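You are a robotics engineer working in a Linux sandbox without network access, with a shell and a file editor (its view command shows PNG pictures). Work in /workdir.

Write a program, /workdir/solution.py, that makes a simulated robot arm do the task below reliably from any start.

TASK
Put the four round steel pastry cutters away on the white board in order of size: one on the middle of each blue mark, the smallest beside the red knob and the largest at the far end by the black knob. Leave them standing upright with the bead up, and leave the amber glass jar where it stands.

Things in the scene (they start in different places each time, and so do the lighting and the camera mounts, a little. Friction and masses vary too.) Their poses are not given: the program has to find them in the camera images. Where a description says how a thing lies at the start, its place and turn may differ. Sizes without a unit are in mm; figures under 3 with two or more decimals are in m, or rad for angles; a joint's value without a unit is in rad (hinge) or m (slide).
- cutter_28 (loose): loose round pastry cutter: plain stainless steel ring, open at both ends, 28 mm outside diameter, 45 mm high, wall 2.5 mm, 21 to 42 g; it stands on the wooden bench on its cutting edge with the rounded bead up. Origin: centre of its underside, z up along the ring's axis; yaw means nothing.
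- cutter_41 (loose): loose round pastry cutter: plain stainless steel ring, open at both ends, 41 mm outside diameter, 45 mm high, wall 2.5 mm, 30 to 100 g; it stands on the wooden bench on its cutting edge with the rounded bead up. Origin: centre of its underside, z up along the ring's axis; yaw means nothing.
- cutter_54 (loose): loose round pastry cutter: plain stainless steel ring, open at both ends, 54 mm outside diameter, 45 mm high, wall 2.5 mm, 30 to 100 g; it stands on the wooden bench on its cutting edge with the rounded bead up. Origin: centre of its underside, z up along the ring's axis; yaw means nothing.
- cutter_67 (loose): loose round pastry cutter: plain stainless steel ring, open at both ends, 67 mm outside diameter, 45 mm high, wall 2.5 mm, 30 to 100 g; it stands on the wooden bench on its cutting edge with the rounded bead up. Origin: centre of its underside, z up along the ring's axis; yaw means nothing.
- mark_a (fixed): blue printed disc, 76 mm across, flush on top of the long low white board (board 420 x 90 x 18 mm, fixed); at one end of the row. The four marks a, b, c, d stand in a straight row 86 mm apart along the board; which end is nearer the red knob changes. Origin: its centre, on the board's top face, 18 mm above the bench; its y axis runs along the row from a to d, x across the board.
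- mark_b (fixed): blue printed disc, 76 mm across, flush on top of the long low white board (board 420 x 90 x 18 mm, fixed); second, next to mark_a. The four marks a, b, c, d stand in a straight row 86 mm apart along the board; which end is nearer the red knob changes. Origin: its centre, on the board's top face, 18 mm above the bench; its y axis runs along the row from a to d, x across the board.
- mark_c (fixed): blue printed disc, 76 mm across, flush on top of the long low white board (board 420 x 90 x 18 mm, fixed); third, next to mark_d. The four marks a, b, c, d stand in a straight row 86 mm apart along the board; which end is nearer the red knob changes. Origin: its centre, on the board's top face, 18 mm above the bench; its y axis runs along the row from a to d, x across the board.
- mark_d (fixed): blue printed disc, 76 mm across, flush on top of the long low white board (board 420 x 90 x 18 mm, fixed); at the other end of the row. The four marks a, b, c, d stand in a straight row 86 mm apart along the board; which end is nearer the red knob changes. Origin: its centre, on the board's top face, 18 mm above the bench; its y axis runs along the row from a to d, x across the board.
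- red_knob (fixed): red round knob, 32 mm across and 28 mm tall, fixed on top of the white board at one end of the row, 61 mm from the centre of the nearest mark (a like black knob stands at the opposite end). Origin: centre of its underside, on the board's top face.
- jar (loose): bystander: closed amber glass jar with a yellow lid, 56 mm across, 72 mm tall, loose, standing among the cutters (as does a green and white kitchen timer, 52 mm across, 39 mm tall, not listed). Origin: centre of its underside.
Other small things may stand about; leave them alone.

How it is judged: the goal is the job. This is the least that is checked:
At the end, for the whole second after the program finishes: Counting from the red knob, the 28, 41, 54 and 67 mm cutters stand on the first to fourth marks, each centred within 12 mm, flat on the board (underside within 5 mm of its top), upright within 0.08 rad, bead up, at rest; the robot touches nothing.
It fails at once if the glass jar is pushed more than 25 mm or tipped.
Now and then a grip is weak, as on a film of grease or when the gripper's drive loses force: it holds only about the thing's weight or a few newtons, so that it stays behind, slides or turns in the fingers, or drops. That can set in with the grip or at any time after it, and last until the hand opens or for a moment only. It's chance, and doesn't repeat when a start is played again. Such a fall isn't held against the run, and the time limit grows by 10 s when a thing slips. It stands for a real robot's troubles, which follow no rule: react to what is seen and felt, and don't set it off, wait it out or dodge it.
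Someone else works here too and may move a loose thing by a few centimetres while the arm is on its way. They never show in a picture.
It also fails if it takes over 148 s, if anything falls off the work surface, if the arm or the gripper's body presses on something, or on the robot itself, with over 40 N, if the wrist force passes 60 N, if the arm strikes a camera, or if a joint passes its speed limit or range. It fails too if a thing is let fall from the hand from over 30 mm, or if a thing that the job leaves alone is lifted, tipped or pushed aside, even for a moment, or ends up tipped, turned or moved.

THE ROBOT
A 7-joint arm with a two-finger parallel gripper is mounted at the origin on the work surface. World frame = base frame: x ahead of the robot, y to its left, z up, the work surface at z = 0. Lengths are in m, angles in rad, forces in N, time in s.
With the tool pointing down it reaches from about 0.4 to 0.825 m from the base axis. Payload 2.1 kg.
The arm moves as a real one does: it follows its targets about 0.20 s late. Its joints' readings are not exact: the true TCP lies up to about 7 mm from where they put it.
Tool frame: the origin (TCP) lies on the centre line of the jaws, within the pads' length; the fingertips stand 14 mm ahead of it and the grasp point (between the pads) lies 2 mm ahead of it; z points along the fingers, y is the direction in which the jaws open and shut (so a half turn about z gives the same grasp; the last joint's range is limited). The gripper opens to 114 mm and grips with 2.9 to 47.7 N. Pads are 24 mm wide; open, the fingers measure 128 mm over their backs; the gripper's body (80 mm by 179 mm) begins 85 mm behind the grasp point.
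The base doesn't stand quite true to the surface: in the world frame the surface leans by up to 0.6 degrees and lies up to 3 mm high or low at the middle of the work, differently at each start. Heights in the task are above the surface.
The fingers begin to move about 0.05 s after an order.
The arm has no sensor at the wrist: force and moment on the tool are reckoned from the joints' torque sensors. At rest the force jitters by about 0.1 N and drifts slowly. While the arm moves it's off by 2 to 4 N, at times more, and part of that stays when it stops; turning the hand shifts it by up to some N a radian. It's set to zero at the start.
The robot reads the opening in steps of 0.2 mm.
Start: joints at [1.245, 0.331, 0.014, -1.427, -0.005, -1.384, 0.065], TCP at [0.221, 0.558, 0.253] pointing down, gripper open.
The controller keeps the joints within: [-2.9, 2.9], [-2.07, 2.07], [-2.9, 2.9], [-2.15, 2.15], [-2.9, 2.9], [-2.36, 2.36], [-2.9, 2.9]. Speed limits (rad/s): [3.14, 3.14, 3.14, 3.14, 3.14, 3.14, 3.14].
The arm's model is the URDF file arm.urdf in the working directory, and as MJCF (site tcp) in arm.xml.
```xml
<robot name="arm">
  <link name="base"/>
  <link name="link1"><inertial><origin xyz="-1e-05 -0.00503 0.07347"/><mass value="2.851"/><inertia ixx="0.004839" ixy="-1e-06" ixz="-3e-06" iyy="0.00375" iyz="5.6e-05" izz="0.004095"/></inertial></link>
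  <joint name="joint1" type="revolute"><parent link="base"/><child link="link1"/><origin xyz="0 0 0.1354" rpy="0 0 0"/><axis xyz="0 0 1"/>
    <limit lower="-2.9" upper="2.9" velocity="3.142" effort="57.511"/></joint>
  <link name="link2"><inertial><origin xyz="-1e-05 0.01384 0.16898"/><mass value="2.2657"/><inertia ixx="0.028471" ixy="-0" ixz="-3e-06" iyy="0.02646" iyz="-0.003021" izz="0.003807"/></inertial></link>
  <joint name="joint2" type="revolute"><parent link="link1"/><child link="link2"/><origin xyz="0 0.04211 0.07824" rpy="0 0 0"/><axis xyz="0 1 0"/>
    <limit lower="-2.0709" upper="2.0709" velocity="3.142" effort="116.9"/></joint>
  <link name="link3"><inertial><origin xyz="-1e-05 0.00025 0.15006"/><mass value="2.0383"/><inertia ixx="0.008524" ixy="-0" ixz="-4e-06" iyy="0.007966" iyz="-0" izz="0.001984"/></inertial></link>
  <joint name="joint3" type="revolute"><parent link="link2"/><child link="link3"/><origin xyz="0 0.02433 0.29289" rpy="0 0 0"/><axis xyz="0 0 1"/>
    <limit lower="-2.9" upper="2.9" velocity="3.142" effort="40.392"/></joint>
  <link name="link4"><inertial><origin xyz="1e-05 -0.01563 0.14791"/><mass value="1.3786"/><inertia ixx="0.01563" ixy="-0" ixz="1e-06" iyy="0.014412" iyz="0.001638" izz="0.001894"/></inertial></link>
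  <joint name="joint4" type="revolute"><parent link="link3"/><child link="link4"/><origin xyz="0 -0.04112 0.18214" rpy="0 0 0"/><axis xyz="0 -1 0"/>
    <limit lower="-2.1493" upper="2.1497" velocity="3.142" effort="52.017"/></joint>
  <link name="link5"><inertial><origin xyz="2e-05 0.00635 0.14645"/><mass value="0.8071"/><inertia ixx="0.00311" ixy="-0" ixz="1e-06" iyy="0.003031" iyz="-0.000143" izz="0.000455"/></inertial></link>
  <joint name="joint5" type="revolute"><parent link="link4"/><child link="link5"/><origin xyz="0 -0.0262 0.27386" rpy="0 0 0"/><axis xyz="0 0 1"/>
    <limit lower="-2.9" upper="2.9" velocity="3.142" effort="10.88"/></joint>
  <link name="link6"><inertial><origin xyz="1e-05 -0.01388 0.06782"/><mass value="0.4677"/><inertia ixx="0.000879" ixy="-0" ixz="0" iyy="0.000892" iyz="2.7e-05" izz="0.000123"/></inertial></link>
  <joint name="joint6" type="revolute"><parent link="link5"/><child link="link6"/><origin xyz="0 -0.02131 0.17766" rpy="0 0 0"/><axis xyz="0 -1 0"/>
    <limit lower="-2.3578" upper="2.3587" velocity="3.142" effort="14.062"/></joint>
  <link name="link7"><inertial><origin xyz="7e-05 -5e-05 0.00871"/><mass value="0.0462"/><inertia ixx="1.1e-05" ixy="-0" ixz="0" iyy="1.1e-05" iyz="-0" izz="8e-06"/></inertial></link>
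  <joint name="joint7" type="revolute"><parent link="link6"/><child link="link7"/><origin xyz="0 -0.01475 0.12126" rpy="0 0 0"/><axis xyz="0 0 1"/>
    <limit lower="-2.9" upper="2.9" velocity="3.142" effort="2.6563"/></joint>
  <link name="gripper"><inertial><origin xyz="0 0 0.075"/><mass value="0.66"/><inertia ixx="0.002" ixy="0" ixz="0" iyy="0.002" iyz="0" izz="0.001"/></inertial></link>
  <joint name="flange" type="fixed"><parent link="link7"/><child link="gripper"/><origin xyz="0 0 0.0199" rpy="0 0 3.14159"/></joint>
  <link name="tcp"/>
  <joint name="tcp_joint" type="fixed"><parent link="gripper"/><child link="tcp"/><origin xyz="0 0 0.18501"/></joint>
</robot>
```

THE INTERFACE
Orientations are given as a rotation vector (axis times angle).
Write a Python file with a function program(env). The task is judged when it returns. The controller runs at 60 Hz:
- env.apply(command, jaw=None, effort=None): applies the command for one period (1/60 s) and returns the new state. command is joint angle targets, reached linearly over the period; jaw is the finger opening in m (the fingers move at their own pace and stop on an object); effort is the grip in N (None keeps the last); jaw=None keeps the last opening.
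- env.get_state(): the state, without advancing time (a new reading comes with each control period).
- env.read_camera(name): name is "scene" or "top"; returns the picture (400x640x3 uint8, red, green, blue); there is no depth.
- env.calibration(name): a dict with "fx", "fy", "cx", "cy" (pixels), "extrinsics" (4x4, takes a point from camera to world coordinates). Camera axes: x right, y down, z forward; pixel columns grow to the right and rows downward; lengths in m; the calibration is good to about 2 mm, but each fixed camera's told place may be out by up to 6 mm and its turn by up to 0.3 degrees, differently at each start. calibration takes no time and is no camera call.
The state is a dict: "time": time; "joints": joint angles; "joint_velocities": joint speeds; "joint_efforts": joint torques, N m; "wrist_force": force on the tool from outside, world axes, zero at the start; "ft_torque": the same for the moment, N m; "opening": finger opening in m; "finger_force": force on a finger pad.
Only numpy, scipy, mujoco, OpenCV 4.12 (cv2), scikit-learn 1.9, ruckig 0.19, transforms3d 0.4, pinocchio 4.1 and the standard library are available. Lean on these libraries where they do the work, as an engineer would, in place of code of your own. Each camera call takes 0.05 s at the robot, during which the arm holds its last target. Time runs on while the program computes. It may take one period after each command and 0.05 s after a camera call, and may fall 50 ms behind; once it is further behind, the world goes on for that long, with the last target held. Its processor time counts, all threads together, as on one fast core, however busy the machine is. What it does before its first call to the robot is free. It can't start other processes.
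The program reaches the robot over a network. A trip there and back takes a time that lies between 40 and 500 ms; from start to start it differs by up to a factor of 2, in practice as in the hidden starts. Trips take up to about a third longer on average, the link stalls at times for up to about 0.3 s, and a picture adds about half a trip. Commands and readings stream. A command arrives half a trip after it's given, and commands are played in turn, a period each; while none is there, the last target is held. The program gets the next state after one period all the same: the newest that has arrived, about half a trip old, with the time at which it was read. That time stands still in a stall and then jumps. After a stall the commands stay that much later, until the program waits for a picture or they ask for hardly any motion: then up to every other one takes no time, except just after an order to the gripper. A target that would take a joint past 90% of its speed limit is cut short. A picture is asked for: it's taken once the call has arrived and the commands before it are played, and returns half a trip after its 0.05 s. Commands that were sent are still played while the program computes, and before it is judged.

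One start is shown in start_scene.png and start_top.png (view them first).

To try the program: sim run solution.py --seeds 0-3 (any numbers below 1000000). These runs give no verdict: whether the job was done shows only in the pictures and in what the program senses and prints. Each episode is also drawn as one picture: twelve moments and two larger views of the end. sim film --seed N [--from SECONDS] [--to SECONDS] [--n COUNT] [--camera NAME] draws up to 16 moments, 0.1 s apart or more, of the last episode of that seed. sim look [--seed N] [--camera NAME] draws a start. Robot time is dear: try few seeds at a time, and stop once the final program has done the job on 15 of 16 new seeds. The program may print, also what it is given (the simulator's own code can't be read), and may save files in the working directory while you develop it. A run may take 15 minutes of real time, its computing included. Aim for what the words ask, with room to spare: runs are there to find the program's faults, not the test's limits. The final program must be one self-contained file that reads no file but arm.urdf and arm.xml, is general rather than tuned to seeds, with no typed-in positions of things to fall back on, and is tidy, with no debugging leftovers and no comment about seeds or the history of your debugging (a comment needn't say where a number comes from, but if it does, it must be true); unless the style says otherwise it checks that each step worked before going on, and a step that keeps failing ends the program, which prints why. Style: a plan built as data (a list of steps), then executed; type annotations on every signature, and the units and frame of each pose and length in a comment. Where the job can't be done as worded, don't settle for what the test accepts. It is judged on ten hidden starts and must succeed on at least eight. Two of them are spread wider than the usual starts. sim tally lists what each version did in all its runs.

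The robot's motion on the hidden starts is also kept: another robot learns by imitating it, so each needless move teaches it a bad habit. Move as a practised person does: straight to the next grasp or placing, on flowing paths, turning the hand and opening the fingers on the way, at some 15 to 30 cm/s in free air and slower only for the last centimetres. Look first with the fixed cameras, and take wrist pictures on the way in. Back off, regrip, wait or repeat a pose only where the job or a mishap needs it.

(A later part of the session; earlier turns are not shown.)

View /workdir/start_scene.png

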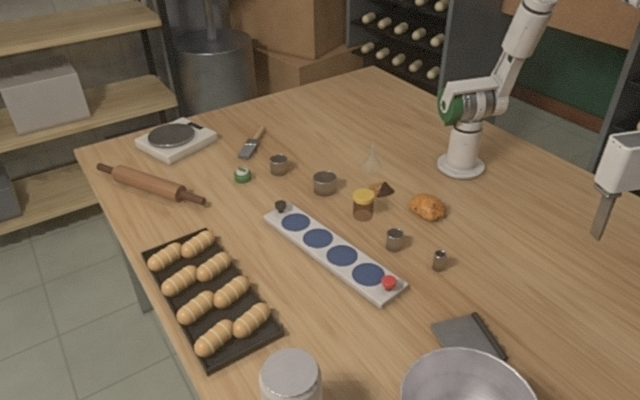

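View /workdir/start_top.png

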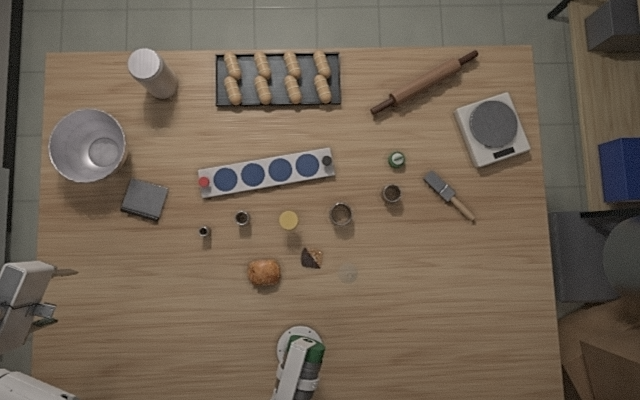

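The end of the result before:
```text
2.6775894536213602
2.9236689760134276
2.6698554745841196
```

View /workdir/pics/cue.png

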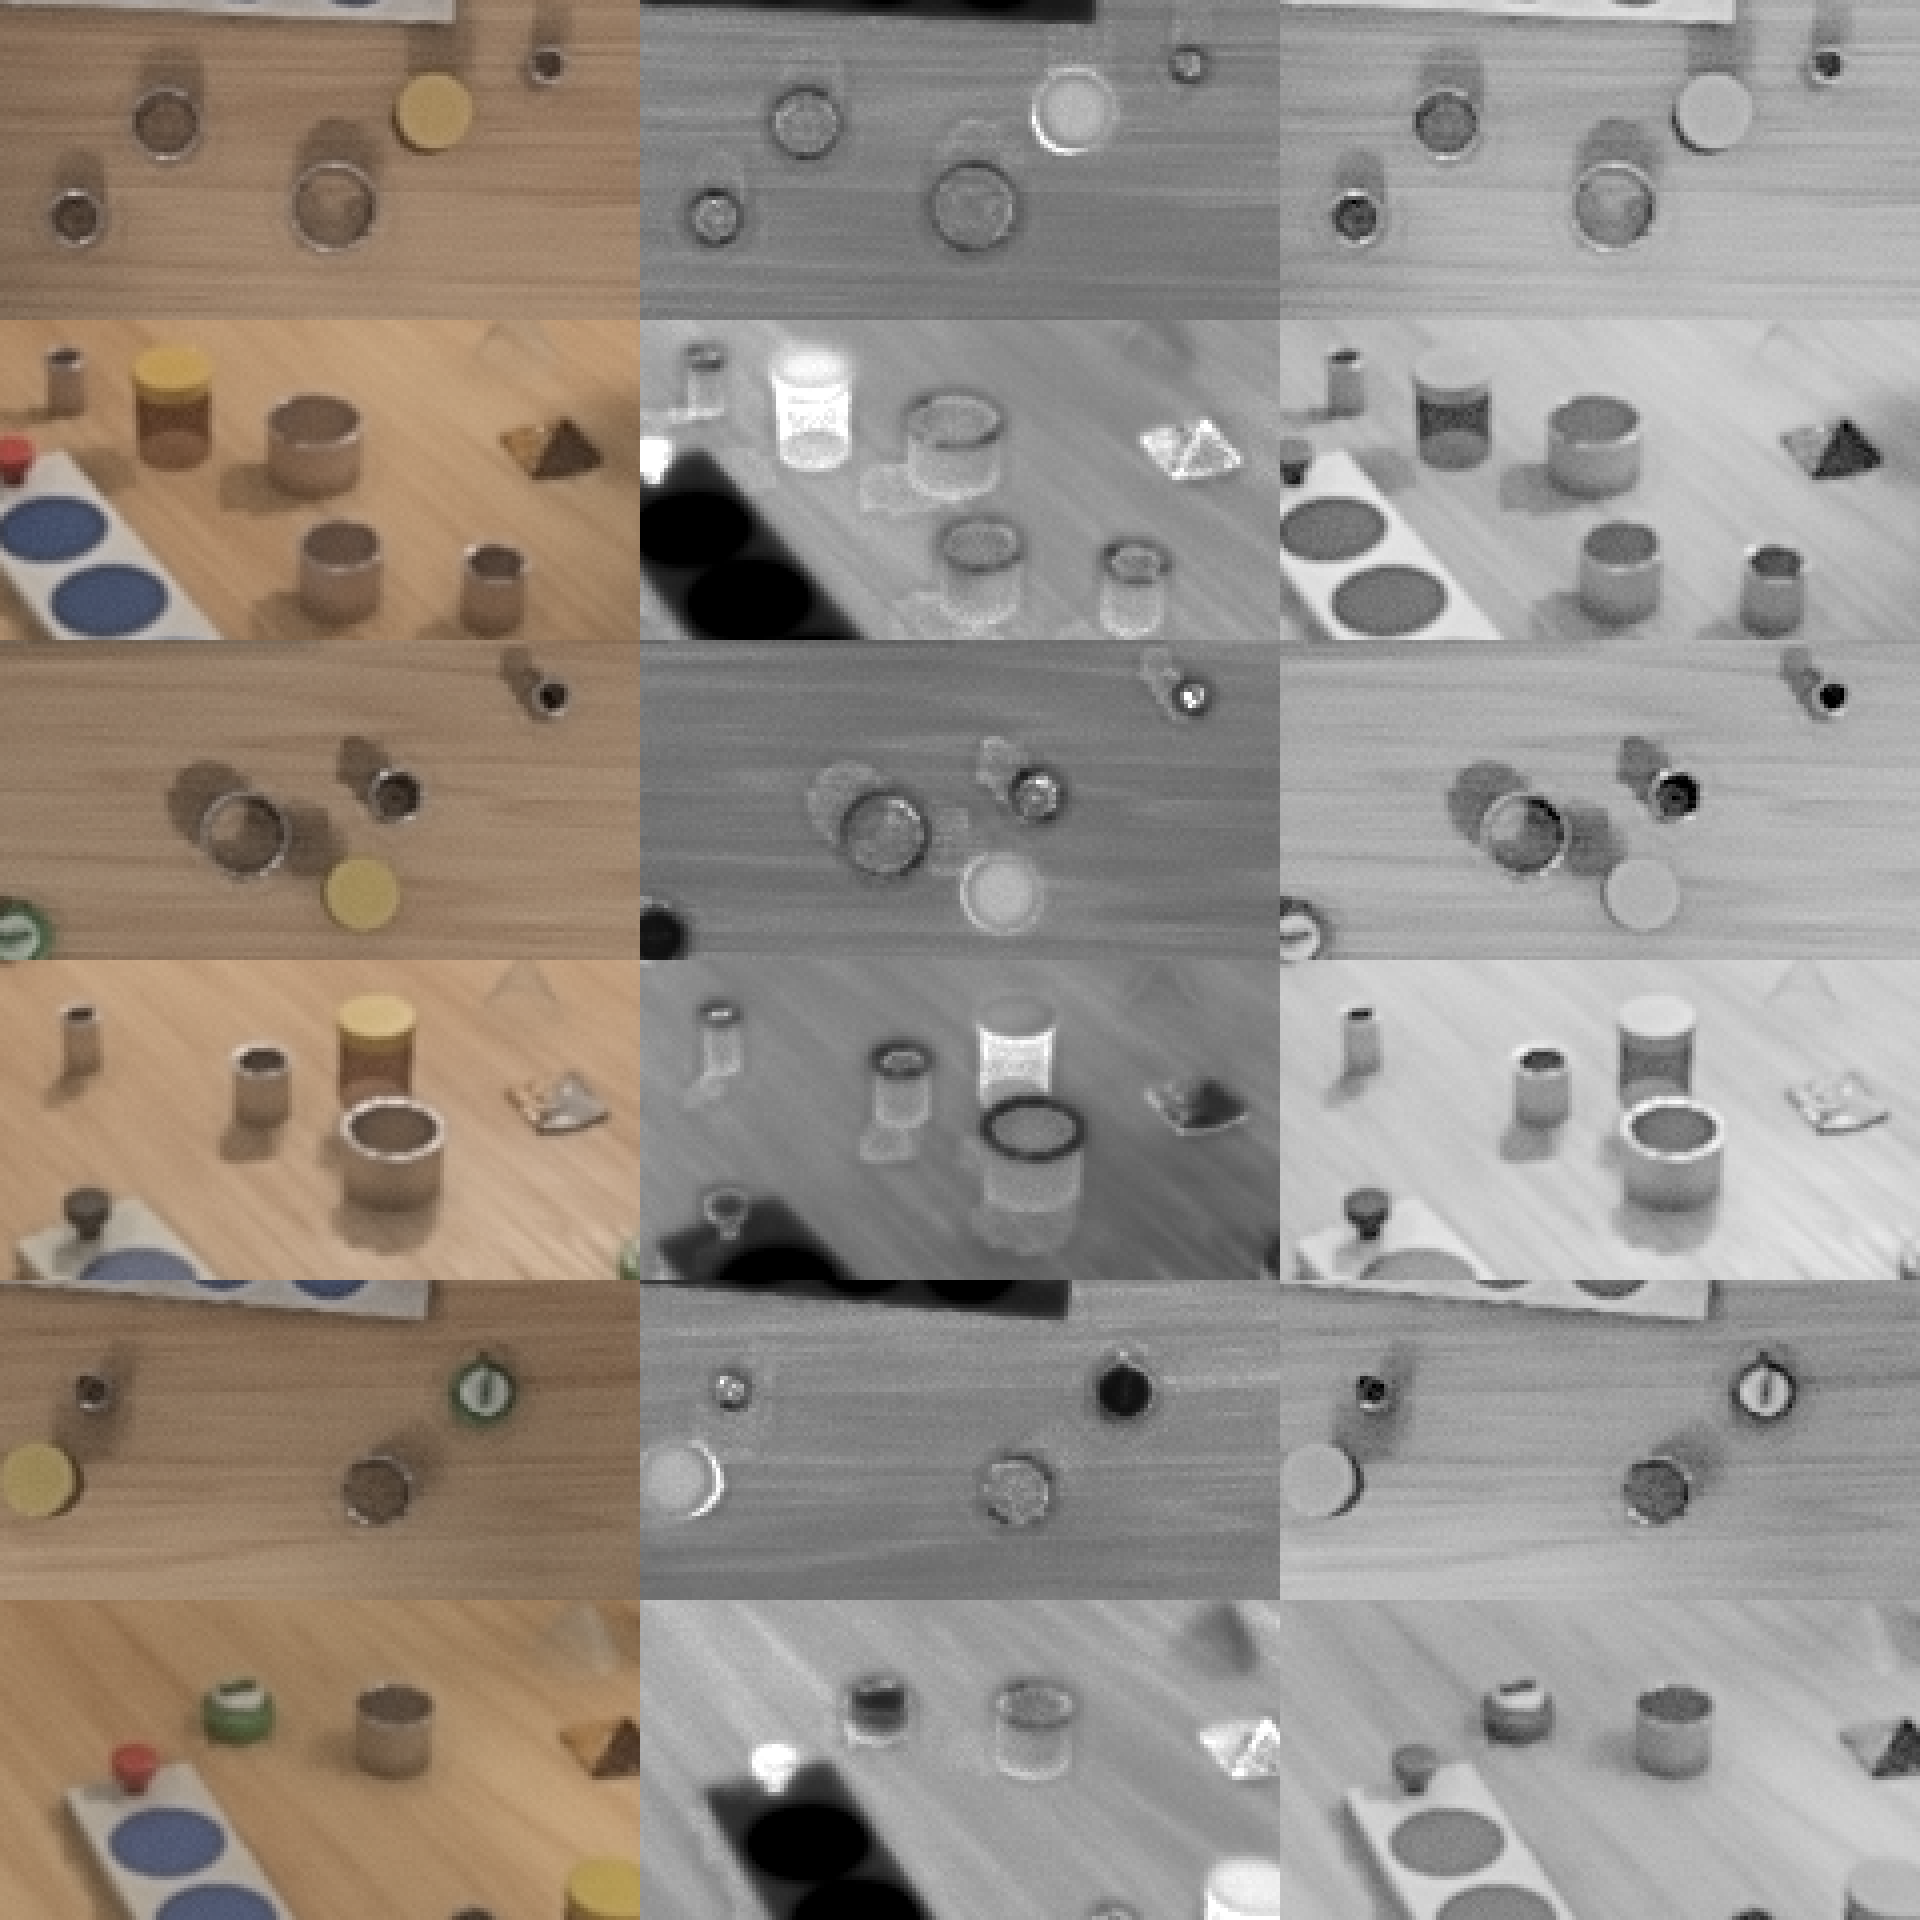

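```bash
cd /workdir; cat > per.py <<'E'
import cv2,numpy as np,pickle,time
cv2.setNumThreads(1)
H=.045; DI=(.028,.041,.054,.067)
class Cam:
    def __init__(s,c):
        s.f=np.array([c['fx'],c['fy']]); s.c=np.array([c['cx'],c['cy']]); E=np.array(c['extrinsics']); s.R=E[:3,:3]; s.p=E[:3,3]
    def project(s,P):
        q=(P-s.p)@s.R; return q[...,:2]/q[...,2:]*s.f+s.c
    def back(s,uv,z):
        uv=np.asarray(uv,float); d=np.concatenate([(uv-s.c)/s.f,np.ones(uv.shape[:-1]+(1,))],-1)@s.R.T
        return s.p+d*(z-s.p[2])/d[...,2:]
class View:
    def __init__(s,cam,im):
        s.cam=cam; s.rgb=im.astype(np.float32); L=np.log(s.rgb+8)
        s.feat=np.dstack([L.mean(2),L[...,2]-L[...,0]])
        s.L=L
def samp(im,uv):
    return cv2.remap(im,uv.astype(np.float32),None,cv2.INTER_LINEAR,borderMode=cv2.BORDER_REPLICATE)
def marks(v):
    b=cv2.GaussianBlur(v.feat[...,1],(0,0),1)
    for th in (.35,.25,.15,.08,.02,-.03):
        n,lab,st,ce=cv2.connectedComponentsWithStats((b>th).astype(np.uint8))
        out=[]
        for i in range(1,n):
            if st[i,4]<120: continue
            c=max(cv2.findContours((lab==i).astype(np.uint8),0,1)[0],key=len)[:,0]
            P=v.cam.back(c,.018)[:,:2].astype(np.float32)
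            (x,y),r=cv2.minEnclosingCircle(P)
            if .028<r<.046 and cv2.contourArea(P)>.65*np.pi*r*r: out.append((x,y))
        if len(out)==4: 
            out=np.array(sorted(out,key=lambda p:p[1]))
            return np.array([refine(lambda C:disc(v,C),np.r_[p,.018])[0] for p in out])
A=np.linspace(0,2*np.pi,28,endpoint=False); U=np.c_[np.cos(A),np.sin(A),0*A]
def disc(v,C):
    return (samp(v.rgb[...,0],v.cam.project(C[:,None]+U*.041))-samp(v.rgb[...,0],v.cam.project(C[:,None]+U*.035))).mean(1)
def grid(c,h,st):
    a=np.arange(-h,h+st/2,st); X,Y=np.meshgrid(a,a); return c+np.c_[X.ravel(),Y.ravel(),0*X.ravel()]
def refine(f,c,h=.006):
    for h,st in((h,.0015),(.0015,.0003)):
        C=grid(c,h,st); s=f(C); c=C[s.argmax()]
    return c,s.max()
def across(v,P,T,d):
    uv=v.cam.project(P); t=v.cam.project(P+1e-3*T)-uv; n=np.stack([-t[...,1],t[...,0]],-1); n/=np.linalg.norm(n,axis=-1,keepdims=True)
    return [samp(v.feat,uv+k*n) for k in d]
T=np.cross([0,0,1],U)
def rim(v,C,r):
    i,m,o=across(v,C[:,None]+U*(r-.001)+[0,0,H-.001],T,(-1.5,0,1.6))
    a=np.tanh((m[...,0]-i[...,0])/.25)
    b=np.tanh(np.minimum(m[...,1]-i[...,1],m[...,1]-o[...,1])/.08)
    return a.mean(1),b.mean(1)
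def body(v,C,r):
    d=v.cam.p-C; d[:,2]=0; d/=np.linalg.norm(d,axis=1,keepdims=True); e=np.cross([0,0,1],d)
    a=np.linspace(-1.3,1.3,8); z=np.array([0,0,1.])
    P=[C+r*(np.cos(k)*d+np.sin(k)*e) for k in a]; Tn=[-np.sin(k)*d+np.cos(k)*e for k in a]
    for h in (.006,.014,.022,.03):
        for sg in(1,-1): P.append(C+sg*r*e+h*z); Tn.append(sg*z+0*e)
    i,o=across(v,np.stack(P,1),np.stack(Tn,1),(-1,1))
    return np.tanh((o[...,0]-i[...,0])/.2).mean(1)
if __name__=='__main__':
  for s in range(12):
    d=pickle.load(open(f'data/s{s}.pkl','rb'))
    vt,vs=[View(Cam(d['cal_'+c]),d[c][0]) for c in('top','scene')]
    mt,ms=marks(vt),marks(vs)
    print(s,'board',mt.mean(0).round(3),'pitch',(np.linalg.norm(np.diff(mt,axis=0),axis=1)*1e3).round(1),None if ms is None else ((np.linalg.norm(np.diff(ms,axis=0),axis=1)*1e3).round(1),((ms-mt)[[0,3],:2]*1e3).round(1).tolist()))
    t0=time.time()
    C=grid(np.array([.45,0,0]),.55,.003); C=C[(C[:,0]>.15)&(C[:,0]<.8)]
    e=cv2.GaussianBlur(np.abs(vt.feat[...,0]-cv2.GaussianBlur(vt.feat[...,0],(0,0),2)),(0,0),6)
    uv=vt.cam.project(C+[0,0,H]).round().astype(int); C=C[e[uv[:,1].clip(0,399),uv[:,0].clip(0,639)]>.03]
    for D in DI:
        r=D/2
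        sc=np.concatenate([sum(rim(vt,c,r))/2 for c in np.array_split(C,20)])
        o=[]
        for k in range(3):
            c=C[sc.argmax()]; sc[np.linalg.norm(C-c,axis=1)<.03]=-1
            c,s1=refine(lambda C:sum(rim(vt,C,r))/2,c,.003)
            c2,s2=refine(lambda C:(sum(rim(vs,C,r))+body(vs,C,r))/3,c+(0 if ms is None else (ms-mt).mean(0)),.008)
            o.append(f"({c[0]:.3f},{c[1]:.3f}) {s1:.2f} {s2:.2f}"+(f" {np.ravel([*rim(vt,c[None],r),*rim(vs,c2[None],r),body(vs,c2[None],r)]).round(2)} {((c2-c)[:2]*1e3).round(1)}" if k==0 else ''))
        print('   ',D,' | '.join(o))
  print(len(C),time.time()-t0)
E
python3 per.py
```

```text
0 board [0.634 0.051 0.018] pitch [86.4 86.5 86.6] (array([85.3, 85.6, 86.4]), [[-4.3, -4.0], [-6.7, -6.4]])
    0.028 (0.375,0.214) 0.85 0.58 [0.99 0.71 0.91 0.17 0.65] [-7.5 -9.8] | (0.293,-0.022) 0.36 0.27 | (0.755,-0.141) 0.40 0.04
    0.041 (0.456,0.162) 0.86 0.52 [0.98 0.75 0.83 0.14 0.6 ] [-6.9 -8.6] | (0.645,-0.138) 0.40 0.24 | (0.762,-0.133) 0.35 -0.01
    0.054 (0.452,-0.044) 0.72 0.48 [0.88 0.57 0.78 0.12 0.55] [-4.8 -7.4] | (0.456,0.153) 0.31 0.18 | (0.770,0.222) 0.29 0.10
    0.067 (0.409,0.353) 0.65 0.48 [0.82 0.48 0.75 0.33 0.35] [-9.9 -9.8] | (0.776,0.181) 0.24 0.00 | (0.775,-0.006) 0.28 0.01
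1 board [0.616 0.06  0.018] pitch [85.2 86.3 85.9] (array([85.2, 85.3, 84.6]), [[12.5, 1.2], [11.1, -1.0]])
    0.028 (0.511,-0.064) 0.83 0.76 [0.99 0.66 0.99 0.39 0.91] [10.9 -1.5] | (0.434,0.523) 0.44 0.06 | (0.749,-0.070) 0.37 0.18
    0.041 (0.476,0.011) 0.68 0.75 [0.94 0.43 0.97 0.41 0.87] [11.5 -1.2] | (0.617,-0.127) 0.43 0.28 | (0.723,-0.245) 0.27 0.15
    0.054 (0.415,0.348) 0.69 0.78 [0.81 0.57 0.93 0.55 0.86] [11.2 -3.3] | (0.735,-0.292) 0.23 0.16 | (0.480,0.004) 0.23 0.25
    0.067 (0.470,-0.177) 0.46 0.66 [0.63 0.29 0.87 0.31 0.78] [11.8  0.3] | (0.768,0.093) 0.28 0.05 | (0.769,0.186) 0.25 0.04
2 board [0.645 0.065 0.018] pitch [86.  86.8 86.7] (array([84.8, 84.8, 85.6]), [[-5.8, 6.7], [-8.7, 2.6]])
    0.028 (0.471,-0.055) 0.78 0.68 [1.   0.56 0.98 0.36 0.7 ] [-4.3  5.3] | (0.760,0.235) 0.44 0.03 | (0.437,0.513) 0.40 0.11
    0.041 (0.388,-0.189) 0.77 0.57 [0.98 0.56 0.94 0.03 0.73] [-3.1  7.4] | (0.665,0.253) 0.48 0.12 | (0.494,0.181) 0.37 0.08
    0.054 (0.466,0.130) 0.86 0.56 [0.99 0.73 0.86 0.31 0.52] [-7.9  1.7] | (0.391,-0.182) 0.35 0.24 | (0.772,0.223) 0.27 0.18
    0.067 (0.487,-0.290) 0.66 0.49 [0.82 0.49 0.75 0.02 0.69] [-3.4 10.1] | (0.392,0.282) 0.29 0.05 | (0.463,0.123) 0.27 0.26
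3 board [ 0.65  -0.004  0.018] pitch [86.  85.9 87. ] (array([86.4, 85. , 86.2]), [[1.8, 4.6], [1.4, 3.5]])
    0.028 (0.543,-0.239) 0.85 0.66 [0.98 0.72 0.98 0.12 0.9 ] [3.4 5.3] | (0.758,-0.034) 0.41 0.02 | (0.798,0.068) 0.40 -0.01
    0.041 (0.461,0.222) 0.84 0.62 [0.99 0.69 0.92 0.12 0.83] [2.8 2.6] | (0.678,0.183) 0.48 0.08 | (0.760,-0.135) 0.35 -0.03
    0.054 (0.546,0.043) 0.75 0.51 [ 0.94  0.57  0.67 -0.02  0.88] [1.9 4.7] | (0.433,0.187) 0.34 0.08 | (0.457,0.215) 0.32 0.27
    0.067 (0.500,-0.042) 0.50 0.50 [0.64 0.35 0.81 0.12 0.58] [1.6 4.7] | (0.540,0.037) 0.43 0.26 | (0.275,-0.037) 0.21 0.09
4 board [ 0.638 -0.004  0.018] pitch [85.6 85.9 85.4] (array([87.2, 86.7, 86.8]), [[3.9, -10.8], [2.4, -7.0]])
    0.028 (0.355,0.380) 0.75 0.71 [0.99 0.51 0.95 0.29 0.88] [-4.5 -9.3] | (0.748,-0.139) 0.51 -0.02 | (0.434,0.517) 0.42 0.08
    0.041 (0.448,-0.221) 0.82 0.71 [0.95 0.7  0.96 0.34 0.83] [  0.6 -15.6] | (0.647,-0.191) 0.47 0.18 | (0.754,-0.132) 0.36 -0.06
    0.054 (0.511,-0.052) 0.70 0.68 [0.9  0.5  0.91 0.38 0.76] [  0.  -12.3] | (0.763,0.221) 0.29 0.13 | (0.455,-0.216) 0.24 0.19
    0.067 (0.398,-0.401) 0.64 0.62 [0.72 0.57 0.85 0.18 0.82] [  1.2 -18.3] | (0.504,-0.052) 0.27 0.29 | (0.766,0.086) 0.25 0.01
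5 board [ 0.621 -0.075  0.018] pitch [85.2 86.4 85.6] (array([85. , 86.1, 86.1]), [[4.9, -5.1], [1.2, -5.4]])
    0.028 (0.399,-0.129) 0.65 0.69 [0.99 0.31 0.98 0.3  0.8 ] [ 0.6 -9.2] | (0.555,0.180) 0.46 0.30 | (0.766,0.232) 0.43 0.23
    0.041 (0.553,0.188) 0.84 0.59 [0.99 0.69 0.94 0.28 0.54] [-0.3 -8.3] | (0.608,0.112) 0.44 0.12 | (0.398,-0.137) 0.33 0.32
    0.054 (0.501,-0.131) 0.72 0.55 [0.9  0.55 0.91 0.17 0.57] [ 1.5 -8. ] | (0.767,0.220) 0.28 0.17 | (0.765,-0.138) 0.31 0.00
    0.067 (0.441,0.292) 0.79 0.50 [0.88 0.7  0.75 0.31 0.43] [-4.8 -9.2] | (0.773,0.179) 0.24 0.01 | (0.313,0.294) 0.24 0.16
6 board [0.628 0.004 0.018] pitch [86.6 86.2 86. ] (array([86.5, 86.2, 86. ]), [[4.1, -3.9], [3.2, -4.0]])
    0.028 (0.541,-0.274) 0.81 0.74 [0.94 0.68 0.93 0.48 0.81] [ 3.6 -3.9] | (0.403,0.421) 0.41 0.08 | (0.433,0.515) 0.40 0.04
    0.041 (0.417,0.083) 0.83 0.76 [0.93 0.72 0.91 0.54 0.84] [ 1.2 -6.3] | (0.633,0.193) 0.54 0.11 | (0.760,-0.132) 0.34 -0.04
    0.054 (0.490,0.017) 0.77 0.67 [0.89 0.65 0.87 0.43 0.72] [ 2.4 -6. ] | (0.767,-0.139) 0.21 -0.00 | (0.743,-0.302) 0.21 0.08
    0.067 (0.429,-0.112) 0.68 0.64 [0.81 0.54 0.82 0.35 0.76] [ 2.4 -6. ] | (0.747,-0.294) 0.23 0.08 | (0.772,0.088) 0.24 0.06
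7 board [ 0.553 -0.073  0.018] pitch [85.6 86.3 86.3] (array([84.9, 85.9, 85.8]), [[-10.4, 2.5], [-11.5, 1.0]])
    0.028 (0.479,0.244) 0.90 0.65 [0.99 0.81 0.97 0.49 0.5 ] [-12.7  -0.3] | (0.400,0.417) 0.45 0.07 | (0.471,-0.380) 0.39 0.33
    0.041 (0.471,-0.370) 0.87 0.62 [1.   0.75 0.91 0.21 0.75] [-11.5   3. ] | (0.569,0.115) 0.42 0.11 | (0.737,-0.307) 0.30 0.05
    0.054 (0.412,-0.287) 0.85 0.54 [0.94 0.75 0.85 0.14 0.65] [-11.5   3. ] | (0.465,0.239) 0.25 0.21 | (0.706,-0.267) 0.22 0.07
    0.067 (0.425,-0.001) 0.61 0.56 [0.74 0.48 0.79 0.27 0.63] [-13.6  -0. ] | (0.405,-0.282) 0.32 0.30 | (0.398,0.125) 0.19 0.06
8 board [0.624 0.124 0.018] pitch [86.7 86.  86. ] (array([86.3, 86.3, 86.1]), [[3.2, 0.9], [3.8, 1.0]])
    0.028 (0.535,-0.269) 0.87 0.80 [1.   0.75 0.95 0.65 0.79] [ 2.3 -1.2] | (0.755,0.230) 0.44 0.02 | (0.407,0.422) 0.43 0.10
    0.041 (0.455,-0.149) 0.80 0.79 [0.95 0.64 0.95 0.58 0.85] [ 0.8 -0. ] | (0.631,-0.065) 0.43 0.27 | (0.759,-0.135) 0.37 -0.02
    0.054 (0.470,0.287) 0.74 0.73 [0.94 0.53 0.92 0.56 0.7 ] [3.5 0.6] | (0.456,-0.141) 0.27 0.19 | (0.266,-0.057) 0.24 0.07
    0.067 (0.422,-0.031) 0.64 0.72 [0.76 0.52 0.93 0.65 0.59] [ 3.2 -0. ] | (0.467,0.279) 0.34 0.15 | (0.772,-0.101) 0.29 0.13
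9 board [0.664 0.071 0.018] pitch [85.8 86.  85.7] (array([85.6, 85. , 86.1]), [[-5.5, 4.4], [-6.4, 3.8]])
    0.028 (0.415,0.203) 0.90 0.36 [0.99 0.81 0.96 0.03 0.08] [-6.3  0.5] | (0.758,-0.117) 0.42 -0.01 | (0.565,-0.280) 0.43 0.37
    0.041 (0.571,-0.275) 0.88 0.55 [ 0.98  0.78  0.92 -0.03  0.77] [-5.4  3.5] | (0.673,0.259) 0.54 0.11 | (0.421,0.172) 0.35 0.01
    0.054 (0.460,0.075) 0.78 0.57 [0.85 0.71 0.88 0.29 0.55] [-6.9  0.5] | (0.565,-0.269) 0.34 0.10 | (0.772,0.224) 0.28 0.10
    0.067 (0.482,-0.205) 0.69 0.54 [0.83 0.56 0.85 0.1  0.67] [-6.  2.] | (0.470,0.041) 0.23 0.06 | (0.777,0.092) 0.24 -0.02
10 board [0.616 0.052 0.018] pitch [86.  85.8 86.7] (array([85.5, 84.9, 86. ]), [[2.7, 3.8], [2.1, 1.6]])
    0.028 (0.494,0.113) 0.71 0.68 [0.93 0.49 0.93 0.44 0.69] [-0.1 -0.8] | (0.433,0.521) 0.41 0.05 | (0.760,0.236) 0.37 0.11
    0.041 (0.425,0.313) 0.77 0.76 [0.97 0.56 0.93 0.53 0.82] [ 0.2 -1.4] | (0.640,0.239) 0.51 0.11 | (0.748,-0.298) 0.28 0.11
    0.054 (0.409,-0.106) 0.51 0.61 [0.78 0.23 0.85 0.22 0.76] [1.4 1.6] | (0.764,-0.136) 0.27 -0.02 | (0.773,0.226) 0.22 0.15
    0.067 (0.352,-0.419) 0.59 0.57 [0.74 0.44 0.78 0.09 0.85] [1.4 3.7] | (0.403,-0.101) 0.25 0.21 | (0.768,-0.098) 0.26 0.06
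11 board [0.587 0.096 0.018] pitch [86.1 85.6 85.1] (array([86.3, 86.4, 86.3]), [[5.7, -2.1], [6.5, 0.1]])
    0.028 (0.521,-0.288) 0.88 0.81 [0.99 0.77 0.98 0.63 0.82] [ 4.4 -5.6] | (0.429,0.512) 0.47 0.13 | (0.750,0.154) 0.41 -0.06
    0.041 (0.485,-0.413) 0.81 0.66 [0.99 0.63 0.95 0.32 0.72] [ 4.1 -6.8] | (0.585,-0.092) 0.41 0.26 | (0.755,-0.134) 0.33 -0.02
    0.054 (0.428,0.275) 0.68 0.73 [0.85 0.51 0.94 0.62 0.64] [ 6.8 -0.8] | (0.762,0.218) 0.31 0.10 | (0.266,-0.027) 0.24 0.08
    0.067 (0.443,-0.123) 0.55 0.73 [0.67 0.44 0.89 0.59 0.72] [ 5.3 -2. ] | (0.427,0.266) 0.32 0.15 | (0.766,-0.007) 0.29 0.06
42624 1.2088196277618408
```

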